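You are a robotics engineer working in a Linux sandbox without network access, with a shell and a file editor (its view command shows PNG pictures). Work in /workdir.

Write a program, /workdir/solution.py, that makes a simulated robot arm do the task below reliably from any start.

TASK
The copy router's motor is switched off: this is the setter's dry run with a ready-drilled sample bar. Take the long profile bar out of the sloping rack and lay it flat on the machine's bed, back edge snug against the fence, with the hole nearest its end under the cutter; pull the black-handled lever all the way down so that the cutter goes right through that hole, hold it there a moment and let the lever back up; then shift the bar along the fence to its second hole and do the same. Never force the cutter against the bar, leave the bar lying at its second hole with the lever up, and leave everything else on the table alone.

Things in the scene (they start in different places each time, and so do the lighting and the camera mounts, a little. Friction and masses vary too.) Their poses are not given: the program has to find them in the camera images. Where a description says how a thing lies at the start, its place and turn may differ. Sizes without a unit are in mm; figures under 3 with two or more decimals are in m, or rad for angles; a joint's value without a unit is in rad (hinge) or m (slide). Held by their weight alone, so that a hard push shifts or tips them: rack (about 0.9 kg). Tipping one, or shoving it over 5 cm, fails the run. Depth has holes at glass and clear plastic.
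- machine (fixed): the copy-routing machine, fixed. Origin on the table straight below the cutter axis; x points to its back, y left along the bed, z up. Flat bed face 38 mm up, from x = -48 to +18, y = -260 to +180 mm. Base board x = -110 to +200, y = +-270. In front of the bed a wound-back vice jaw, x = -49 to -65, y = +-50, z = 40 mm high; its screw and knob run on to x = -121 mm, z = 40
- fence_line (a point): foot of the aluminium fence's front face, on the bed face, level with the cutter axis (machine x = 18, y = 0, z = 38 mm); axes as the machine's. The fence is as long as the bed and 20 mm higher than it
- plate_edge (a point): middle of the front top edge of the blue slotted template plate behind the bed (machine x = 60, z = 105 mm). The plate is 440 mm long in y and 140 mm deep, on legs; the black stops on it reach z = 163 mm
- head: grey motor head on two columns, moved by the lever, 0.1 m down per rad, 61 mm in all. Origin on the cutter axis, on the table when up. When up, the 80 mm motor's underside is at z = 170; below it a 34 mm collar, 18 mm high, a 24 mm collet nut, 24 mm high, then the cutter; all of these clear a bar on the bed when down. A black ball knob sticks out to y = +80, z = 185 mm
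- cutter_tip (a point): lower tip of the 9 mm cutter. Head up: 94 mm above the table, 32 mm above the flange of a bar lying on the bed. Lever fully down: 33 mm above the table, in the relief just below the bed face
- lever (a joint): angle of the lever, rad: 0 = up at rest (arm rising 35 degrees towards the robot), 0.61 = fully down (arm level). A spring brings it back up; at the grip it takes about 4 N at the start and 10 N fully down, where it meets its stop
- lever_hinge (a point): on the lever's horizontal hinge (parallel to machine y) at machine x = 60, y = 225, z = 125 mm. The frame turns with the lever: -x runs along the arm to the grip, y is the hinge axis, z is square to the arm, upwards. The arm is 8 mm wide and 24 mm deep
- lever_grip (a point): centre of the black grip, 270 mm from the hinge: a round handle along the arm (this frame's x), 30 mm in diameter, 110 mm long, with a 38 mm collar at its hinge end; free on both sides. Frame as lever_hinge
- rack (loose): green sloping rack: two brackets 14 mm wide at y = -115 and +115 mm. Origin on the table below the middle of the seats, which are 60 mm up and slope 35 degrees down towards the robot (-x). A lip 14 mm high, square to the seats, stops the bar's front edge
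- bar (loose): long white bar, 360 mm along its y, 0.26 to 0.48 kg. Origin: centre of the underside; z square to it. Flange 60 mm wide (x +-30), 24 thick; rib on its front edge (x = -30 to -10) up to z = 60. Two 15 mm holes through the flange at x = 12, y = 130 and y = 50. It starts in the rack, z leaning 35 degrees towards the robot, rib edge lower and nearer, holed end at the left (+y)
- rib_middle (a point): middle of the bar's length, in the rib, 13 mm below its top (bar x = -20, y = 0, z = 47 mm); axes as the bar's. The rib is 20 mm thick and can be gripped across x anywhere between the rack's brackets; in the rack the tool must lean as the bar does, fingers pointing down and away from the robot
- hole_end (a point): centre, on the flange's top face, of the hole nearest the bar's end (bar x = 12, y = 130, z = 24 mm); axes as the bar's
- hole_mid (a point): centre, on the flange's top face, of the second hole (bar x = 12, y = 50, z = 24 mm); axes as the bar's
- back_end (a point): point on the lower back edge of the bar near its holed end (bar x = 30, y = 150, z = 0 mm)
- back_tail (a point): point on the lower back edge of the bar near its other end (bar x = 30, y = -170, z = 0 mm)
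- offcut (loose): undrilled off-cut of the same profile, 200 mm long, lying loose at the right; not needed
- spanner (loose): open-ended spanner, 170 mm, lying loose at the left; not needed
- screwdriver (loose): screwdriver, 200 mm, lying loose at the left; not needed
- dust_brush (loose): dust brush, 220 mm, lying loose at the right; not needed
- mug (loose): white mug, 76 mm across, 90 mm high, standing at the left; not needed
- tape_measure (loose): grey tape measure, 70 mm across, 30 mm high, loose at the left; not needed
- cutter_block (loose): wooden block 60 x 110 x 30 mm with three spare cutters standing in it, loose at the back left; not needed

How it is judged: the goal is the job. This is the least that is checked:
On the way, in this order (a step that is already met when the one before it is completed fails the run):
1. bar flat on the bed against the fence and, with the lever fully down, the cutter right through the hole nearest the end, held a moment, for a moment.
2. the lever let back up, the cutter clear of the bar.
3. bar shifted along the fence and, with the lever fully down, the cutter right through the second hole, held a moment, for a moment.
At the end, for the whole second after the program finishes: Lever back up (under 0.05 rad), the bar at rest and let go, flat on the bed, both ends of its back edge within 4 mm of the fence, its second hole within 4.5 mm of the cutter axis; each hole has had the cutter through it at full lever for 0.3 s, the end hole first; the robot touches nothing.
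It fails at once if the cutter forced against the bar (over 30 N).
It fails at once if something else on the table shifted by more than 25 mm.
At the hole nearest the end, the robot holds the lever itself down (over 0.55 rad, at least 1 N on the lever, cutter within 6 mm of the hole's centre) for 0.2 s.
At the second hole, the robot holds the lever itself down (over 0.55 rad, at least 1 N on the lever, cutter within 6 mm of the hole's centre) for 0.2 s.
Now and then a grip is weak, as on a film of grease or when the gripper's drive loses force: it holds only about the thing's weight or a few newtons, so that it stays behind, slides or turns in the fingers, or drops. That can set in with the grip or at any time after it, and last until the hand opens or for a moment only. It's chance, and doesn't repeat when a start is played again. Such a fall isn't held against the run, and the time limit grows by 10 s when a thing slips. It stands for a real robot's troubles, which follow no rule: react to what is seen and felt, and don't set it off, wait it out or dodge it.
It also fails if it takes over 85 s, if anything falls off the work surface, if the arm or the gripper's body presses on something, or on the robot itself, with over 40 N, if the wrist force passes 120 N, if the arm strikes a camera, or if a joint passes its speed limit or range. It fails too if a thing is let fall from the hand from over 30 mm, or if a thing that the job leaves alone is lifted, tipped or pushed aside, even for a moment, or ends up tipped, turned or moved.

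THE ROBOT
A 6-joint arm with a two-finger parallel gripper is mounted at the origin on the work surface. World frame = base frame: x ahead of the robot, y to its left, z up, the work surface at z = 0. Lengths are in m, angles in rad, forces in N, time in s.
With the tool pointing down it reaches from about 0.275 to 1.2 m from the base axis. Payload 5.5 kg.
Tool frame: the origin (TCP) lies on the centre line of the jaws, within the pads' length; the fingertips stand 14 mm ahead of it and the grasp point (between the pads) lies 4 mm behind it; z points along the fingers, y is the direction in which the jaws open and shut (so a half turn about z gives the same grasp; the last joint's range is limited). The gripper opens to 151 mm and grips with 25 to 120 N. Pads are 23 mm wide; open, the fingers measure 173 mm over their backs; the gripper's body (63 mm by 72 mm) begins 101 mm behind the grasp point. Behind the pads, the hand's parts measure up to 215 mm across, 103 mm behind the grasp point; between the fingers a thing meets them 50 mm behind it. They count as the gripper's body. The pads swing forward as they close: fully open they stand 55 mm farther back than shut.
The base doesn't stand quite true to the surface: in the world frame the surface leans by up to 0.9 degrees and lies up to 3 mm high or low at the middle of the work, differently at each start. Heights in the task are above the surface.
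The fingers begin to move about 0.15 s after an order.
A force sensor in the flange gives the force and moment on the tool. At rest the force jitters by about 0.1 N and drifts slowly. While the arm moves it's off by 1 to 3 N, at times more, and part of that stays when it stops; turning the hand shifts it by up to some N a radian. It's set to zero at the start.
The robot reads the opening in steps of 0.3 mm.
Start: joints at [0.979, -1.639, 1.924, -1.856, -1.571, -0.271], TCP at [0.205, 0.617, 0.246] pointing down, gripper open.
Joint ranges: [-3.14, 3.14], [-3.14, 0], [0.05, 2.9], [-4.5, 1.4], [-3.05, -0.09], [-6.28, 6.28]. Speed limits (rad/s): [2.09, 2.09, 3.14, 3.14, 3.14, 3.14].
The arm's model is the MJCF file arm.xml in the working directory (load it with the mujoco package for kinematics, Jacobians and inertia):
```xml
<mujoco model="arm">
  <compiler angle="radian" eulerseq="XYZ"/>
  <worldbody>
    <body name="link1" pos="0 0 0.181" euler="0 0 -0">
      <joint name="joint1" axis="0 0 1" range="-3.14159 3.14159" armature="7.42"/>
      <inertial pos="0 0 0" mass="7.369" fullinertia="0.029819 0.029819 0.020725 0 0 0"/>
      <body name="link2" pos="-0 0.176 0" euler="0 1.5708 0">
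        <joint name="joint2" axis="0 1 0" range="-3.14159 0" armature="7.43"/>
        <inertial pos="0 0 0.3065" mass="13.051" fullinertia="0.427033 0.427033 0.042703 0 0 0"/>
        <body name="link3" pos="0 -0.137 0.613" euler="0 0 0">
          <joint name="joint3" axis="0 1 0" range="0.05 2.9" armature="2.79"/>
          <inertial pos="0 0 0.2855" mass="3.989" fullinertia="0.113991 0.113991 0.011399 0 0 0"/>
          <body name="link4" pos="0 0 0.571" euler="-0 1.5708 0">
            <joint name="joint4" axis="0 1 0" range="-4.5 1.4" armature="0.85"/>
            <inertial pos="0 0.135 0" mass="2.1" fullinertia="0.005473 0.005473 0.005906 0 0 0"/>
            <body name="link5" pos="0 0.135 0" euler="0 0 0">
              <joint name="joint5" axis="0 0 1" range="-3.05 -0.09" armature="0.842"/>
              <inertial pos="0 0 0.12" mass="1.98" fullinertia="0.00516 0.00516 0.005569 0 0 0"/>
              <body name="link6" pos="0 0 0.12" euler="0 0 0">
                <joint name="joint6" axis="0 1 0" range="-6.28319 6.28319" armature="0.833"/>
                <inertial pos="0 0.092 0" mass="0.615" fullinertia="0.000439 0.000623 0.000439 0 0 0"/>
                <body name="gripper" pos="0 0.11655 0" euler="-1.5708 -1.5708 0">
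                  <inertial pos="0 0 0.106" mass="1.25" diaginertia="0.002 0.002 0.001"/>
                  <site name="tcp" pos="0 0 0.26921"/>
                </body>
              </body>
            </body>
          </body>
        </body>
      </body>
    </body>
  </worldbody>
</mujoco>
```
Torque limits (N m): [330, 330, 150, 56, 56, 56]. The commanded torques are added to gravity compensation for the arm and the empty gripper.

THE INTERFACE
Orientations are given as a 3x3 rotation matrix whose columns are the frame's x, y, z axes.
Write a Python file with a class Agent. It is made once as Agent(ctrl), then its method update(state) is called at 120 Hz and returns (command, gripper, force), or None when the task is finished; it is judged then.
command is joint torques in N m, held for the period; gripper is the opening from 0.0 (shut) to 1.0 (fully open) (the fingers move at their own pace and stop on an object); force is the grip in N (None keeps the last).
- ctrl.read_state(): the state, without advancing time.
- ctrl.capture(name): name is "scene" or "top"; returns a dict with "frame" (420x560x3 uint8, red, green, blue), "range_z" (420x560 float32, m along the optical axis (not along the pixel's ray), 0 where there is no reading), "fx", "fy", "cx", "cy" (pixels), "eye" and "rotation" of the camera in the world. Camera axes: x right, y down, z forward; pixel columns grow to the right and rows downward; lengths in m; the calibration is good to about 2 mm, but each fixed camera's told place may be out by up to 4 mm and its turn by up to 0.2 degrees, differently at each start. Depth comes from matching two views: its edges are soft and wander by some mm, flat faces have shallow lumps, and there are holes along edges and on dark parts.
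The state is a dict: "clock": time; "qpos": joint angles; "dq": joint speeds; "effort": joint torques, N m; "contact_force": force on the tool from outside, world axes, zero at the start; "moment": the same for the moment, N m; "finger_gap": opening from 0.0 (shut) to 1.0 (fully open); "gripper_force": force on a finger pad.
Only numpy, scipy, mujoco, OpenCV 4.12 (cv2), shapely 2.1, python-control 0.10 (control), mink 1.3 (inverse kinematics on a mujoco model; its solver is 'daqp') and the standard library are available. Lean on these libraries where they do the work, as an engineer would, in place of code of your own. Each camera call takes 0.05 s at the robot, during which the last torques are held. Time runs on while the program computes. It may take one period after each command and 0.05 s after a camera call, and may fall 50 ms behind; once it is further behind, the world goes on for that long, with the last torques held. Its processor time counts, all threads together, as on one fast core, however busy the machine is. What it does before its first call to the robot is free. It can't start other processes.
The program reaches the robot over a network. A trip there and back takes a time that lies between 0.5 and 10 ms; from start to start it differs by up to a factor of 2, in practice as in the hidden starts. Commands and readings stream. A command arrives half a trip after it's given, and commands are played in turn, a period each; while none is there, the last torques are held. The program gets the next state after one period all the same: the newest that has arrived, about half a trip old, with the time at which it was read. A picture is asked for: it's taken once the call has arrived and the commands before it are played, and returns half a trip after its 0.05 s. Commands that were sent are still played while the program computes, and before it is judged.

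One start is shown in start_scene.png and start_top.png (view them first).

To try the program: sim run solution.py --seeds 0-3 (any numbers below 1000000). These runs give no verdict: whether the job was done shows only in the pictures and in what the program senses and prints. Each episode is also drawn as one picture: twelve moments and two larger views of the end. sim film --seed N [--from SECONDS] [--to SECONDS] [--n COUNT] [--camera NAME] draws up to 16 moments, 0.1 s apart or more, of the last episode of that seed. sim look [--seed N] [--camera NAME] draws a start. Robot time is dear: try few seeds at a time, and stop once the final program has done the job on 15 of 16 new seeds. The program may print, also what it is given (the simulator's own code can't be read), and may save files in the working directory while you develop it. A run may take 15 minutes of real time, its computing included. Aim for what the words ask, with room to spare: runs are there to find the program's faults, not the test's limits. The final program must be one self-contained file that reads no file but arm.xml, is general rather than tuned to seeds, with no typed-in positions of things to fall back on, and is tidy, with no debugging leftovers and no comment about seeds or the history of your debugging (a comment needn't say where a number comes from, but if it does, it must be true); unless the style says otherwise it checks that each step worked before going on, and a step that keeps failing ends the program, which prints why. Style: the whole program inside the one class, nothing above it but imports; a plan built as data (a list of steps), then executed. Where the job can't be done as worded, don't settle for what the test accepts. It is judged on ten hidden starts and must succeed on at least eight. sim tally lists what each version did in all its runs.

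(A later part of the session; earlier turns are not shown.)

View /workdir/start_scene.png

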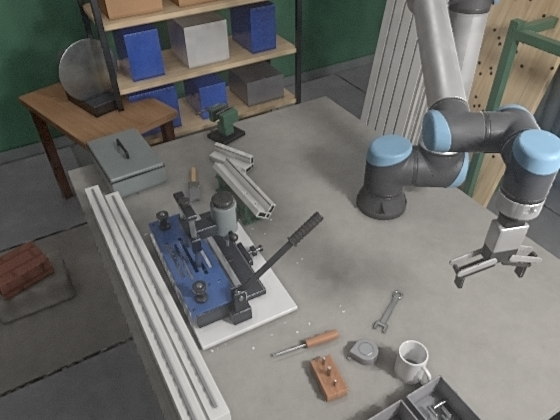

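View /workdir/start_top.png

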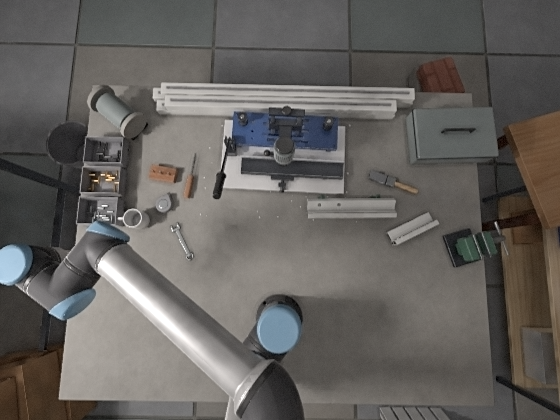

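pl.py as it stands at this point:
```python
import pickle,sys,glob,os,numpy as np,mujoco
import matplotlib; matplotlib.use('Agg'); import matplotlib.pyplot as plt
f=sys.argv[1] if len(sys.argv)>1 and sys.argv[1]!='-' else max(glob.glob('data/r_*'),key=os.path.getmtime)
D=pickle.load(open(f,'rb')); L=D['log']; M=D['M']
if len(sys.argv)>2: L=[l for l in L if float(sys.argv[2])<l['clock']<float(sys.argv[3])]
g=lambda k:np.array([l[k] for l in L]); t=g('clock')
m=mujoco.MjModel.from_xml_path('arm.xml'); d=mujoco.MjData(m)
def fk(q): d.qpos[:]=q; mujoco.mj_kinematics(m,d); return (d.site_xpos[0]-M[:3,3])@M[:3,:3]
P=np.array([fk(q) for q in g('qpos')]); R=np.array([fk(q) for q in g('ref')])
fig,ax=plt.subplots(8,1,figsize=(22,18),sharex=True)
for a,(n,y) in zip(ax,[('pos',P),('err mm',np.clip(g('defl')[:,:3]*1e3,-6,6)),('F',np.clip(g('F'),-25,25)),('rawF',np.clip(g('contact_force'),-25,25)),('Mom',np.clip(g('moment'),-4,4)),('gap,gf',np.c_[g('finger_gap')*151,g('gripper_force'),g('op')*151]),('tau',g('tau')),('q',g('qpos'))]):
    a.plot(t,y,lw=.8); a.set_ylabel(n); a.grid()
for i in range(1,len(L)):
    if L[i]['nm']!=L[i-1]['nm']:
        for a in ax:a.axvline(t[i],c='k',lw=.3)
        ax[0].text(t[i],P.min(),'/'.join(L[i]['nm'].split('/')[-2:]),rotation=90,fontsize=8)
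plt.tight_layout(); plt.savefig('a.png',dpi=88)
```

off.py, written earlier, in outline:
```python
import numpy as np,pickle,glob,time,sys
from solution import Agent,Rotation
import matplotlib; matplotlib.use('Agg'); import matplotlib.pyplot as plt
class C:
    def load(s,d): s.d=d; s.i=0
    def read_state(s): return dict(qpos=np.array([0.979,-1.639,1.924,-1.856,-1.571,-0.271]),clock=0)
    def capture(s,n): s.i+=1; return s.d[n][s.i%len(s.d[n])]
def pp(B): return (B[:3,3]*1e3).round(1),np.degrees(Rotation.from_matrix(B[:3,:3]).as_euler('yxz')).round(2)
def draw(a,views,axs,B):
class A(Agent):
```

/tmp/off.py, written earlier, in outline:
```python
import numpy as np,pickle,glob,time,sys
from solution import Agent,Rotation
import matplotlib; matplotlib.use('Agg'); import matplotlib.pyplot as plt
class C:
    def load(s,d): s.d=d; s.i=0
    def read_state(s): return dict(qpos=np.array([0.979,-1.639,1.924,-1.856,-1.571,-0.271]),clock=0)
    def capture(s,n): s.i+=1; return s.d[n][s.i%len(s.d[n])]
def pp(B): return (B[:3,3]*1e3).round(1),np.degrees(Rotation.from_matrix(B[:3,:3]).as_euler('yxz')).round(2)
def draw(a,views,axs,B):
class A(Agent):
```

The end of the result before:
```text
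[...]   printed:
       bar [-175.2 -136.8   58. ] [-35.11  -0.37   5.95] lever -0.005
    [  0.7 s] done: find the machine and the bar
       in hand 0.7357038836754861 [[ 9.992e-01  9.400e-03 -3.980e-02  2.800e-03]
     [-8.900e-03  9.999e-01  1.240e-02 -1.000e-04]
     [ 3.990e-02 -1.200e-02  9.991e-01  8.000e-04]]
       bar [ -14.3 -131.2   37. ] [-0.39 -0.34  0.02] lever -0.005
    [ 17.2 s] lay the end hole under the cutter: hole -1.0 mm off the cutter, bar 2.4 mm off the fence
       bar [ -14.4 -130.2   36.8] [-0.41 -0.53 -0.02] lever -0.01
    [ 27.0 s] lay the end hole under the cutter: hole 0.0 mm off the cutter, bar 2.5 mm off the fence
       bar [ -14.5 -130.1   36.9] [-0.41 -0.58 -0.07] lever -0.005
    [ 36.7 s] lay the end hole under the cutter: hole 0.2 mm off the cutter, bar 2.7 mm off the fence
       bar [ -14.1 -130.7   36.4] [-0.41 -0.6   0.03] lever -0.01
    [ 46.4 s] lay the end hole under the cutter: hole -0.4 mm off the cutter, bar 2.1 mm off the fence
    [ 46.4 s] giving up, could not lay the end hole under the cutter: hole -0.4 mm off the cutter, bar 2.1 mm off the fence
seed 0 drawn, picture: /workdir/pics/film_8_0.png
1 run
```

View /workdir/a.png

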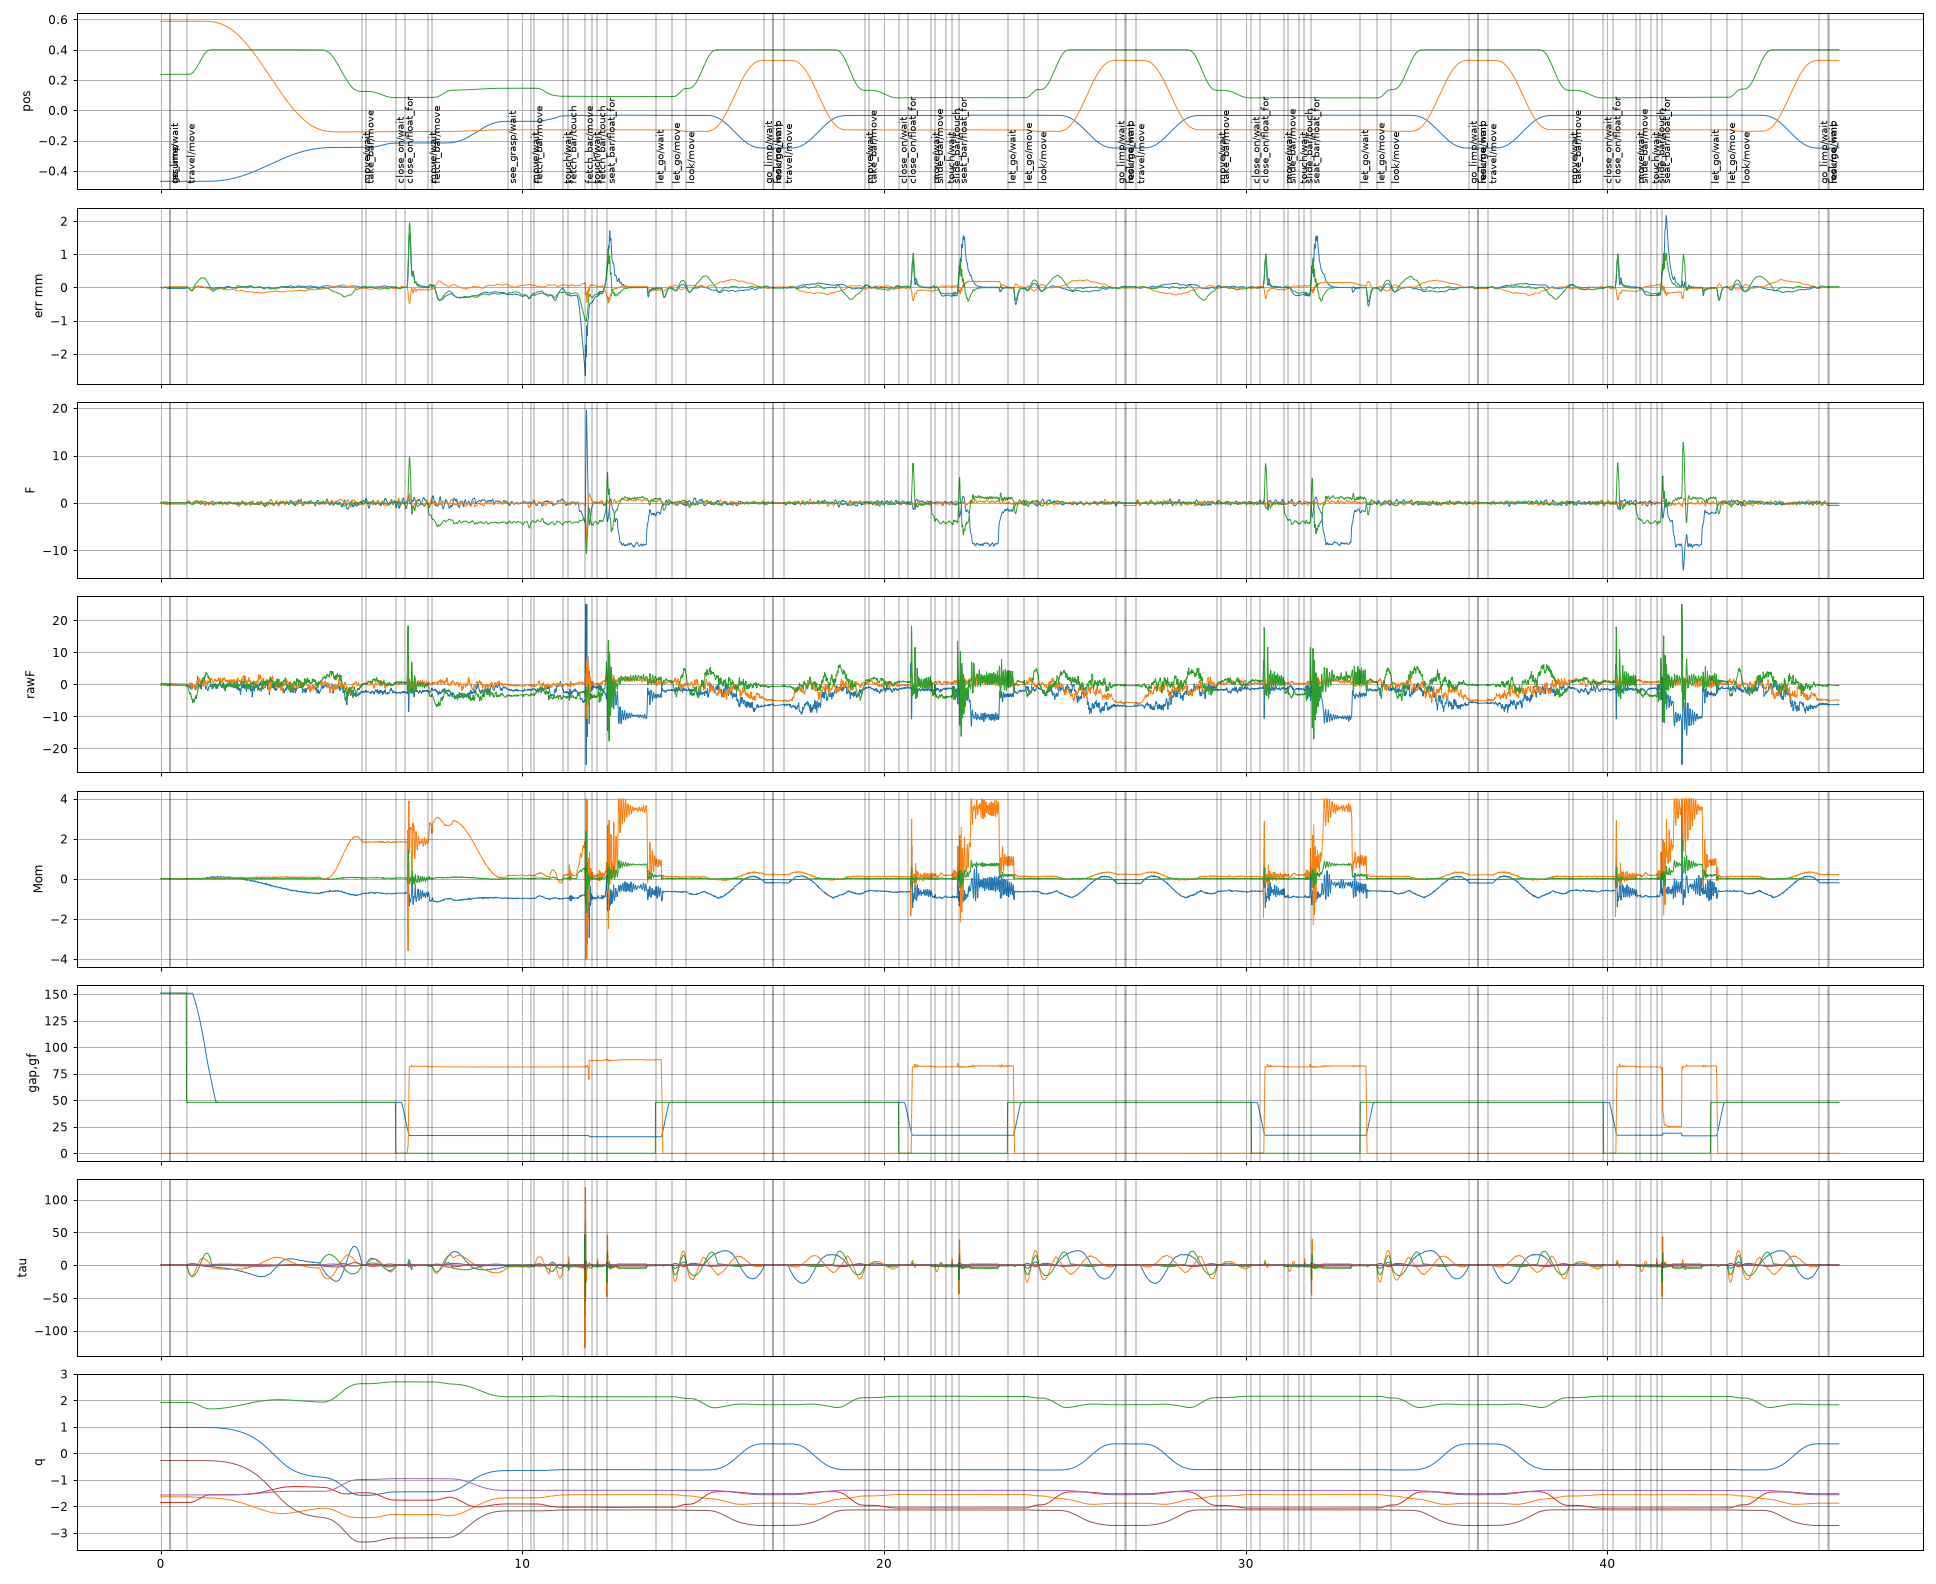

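```bash
cd /workdir; python pl.py - 10.5 14.5; cat > off3.py <<'E'
from off import *
import os
def groups(f):
    D=pickle.load(open(f,'rb')); G=[]
    for t,n,x in D['shots']:
        if not G or t-G[-1][0]>.6: G.append([t,{'top':[],'scene':[]}])
        G[-1][1][n].append(x)
    return G,D
def setup(G):
    c=C(); c.load(G[0][1]); a=A(c); a.sc=[]; a.locate_machine({n:a.capture(n,3) for n in a.MACHINE_EDGES}); return a,c
if __name__=='__main__':
  f=max(glob.glob('data/r_*'),key=os.path.getmtime) if sys.argv[1]=='-' else sys.argv[1]
  G,D=groups(f); a,c=setup(G); idx=[int(x) for x in sys.argv[2:]]
  fig,ax=plt.subplots(len(idx),2,figsize=(22,8.5*len(idx)),squeeze=False)
  for k,i in enumerate(idx):
    c.load(G[i][1]); v={n:a.capture(n,len(G[i][1][n])) for n in a.MACHINE_EDGES}; a.interpret(v); print(G[i][0],a.sc, a.bar is not None and pp(a.bar))
    draw(a,v,ax[k],a.bar)
    if a.bar is None:
        for x,vv in zip(ax[k],v.values()): u=a.project(vv,np.array([-.04,-.1,.08])); x.axis([u[0]-70,u[0]+70,u[1]+55,u[1]-55])
  plt.tight_layout(); plt.savefig('b.png',dpi=85)
E
python off3.py - 1 3
```

View /workdir/a.png

View /workdir/b.png

```text
9.9 [] False
26.6833 [0.83] (array([ -14.4, -130.2,   36.8]), array([-0.41, -0.53, -0.02]))
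```

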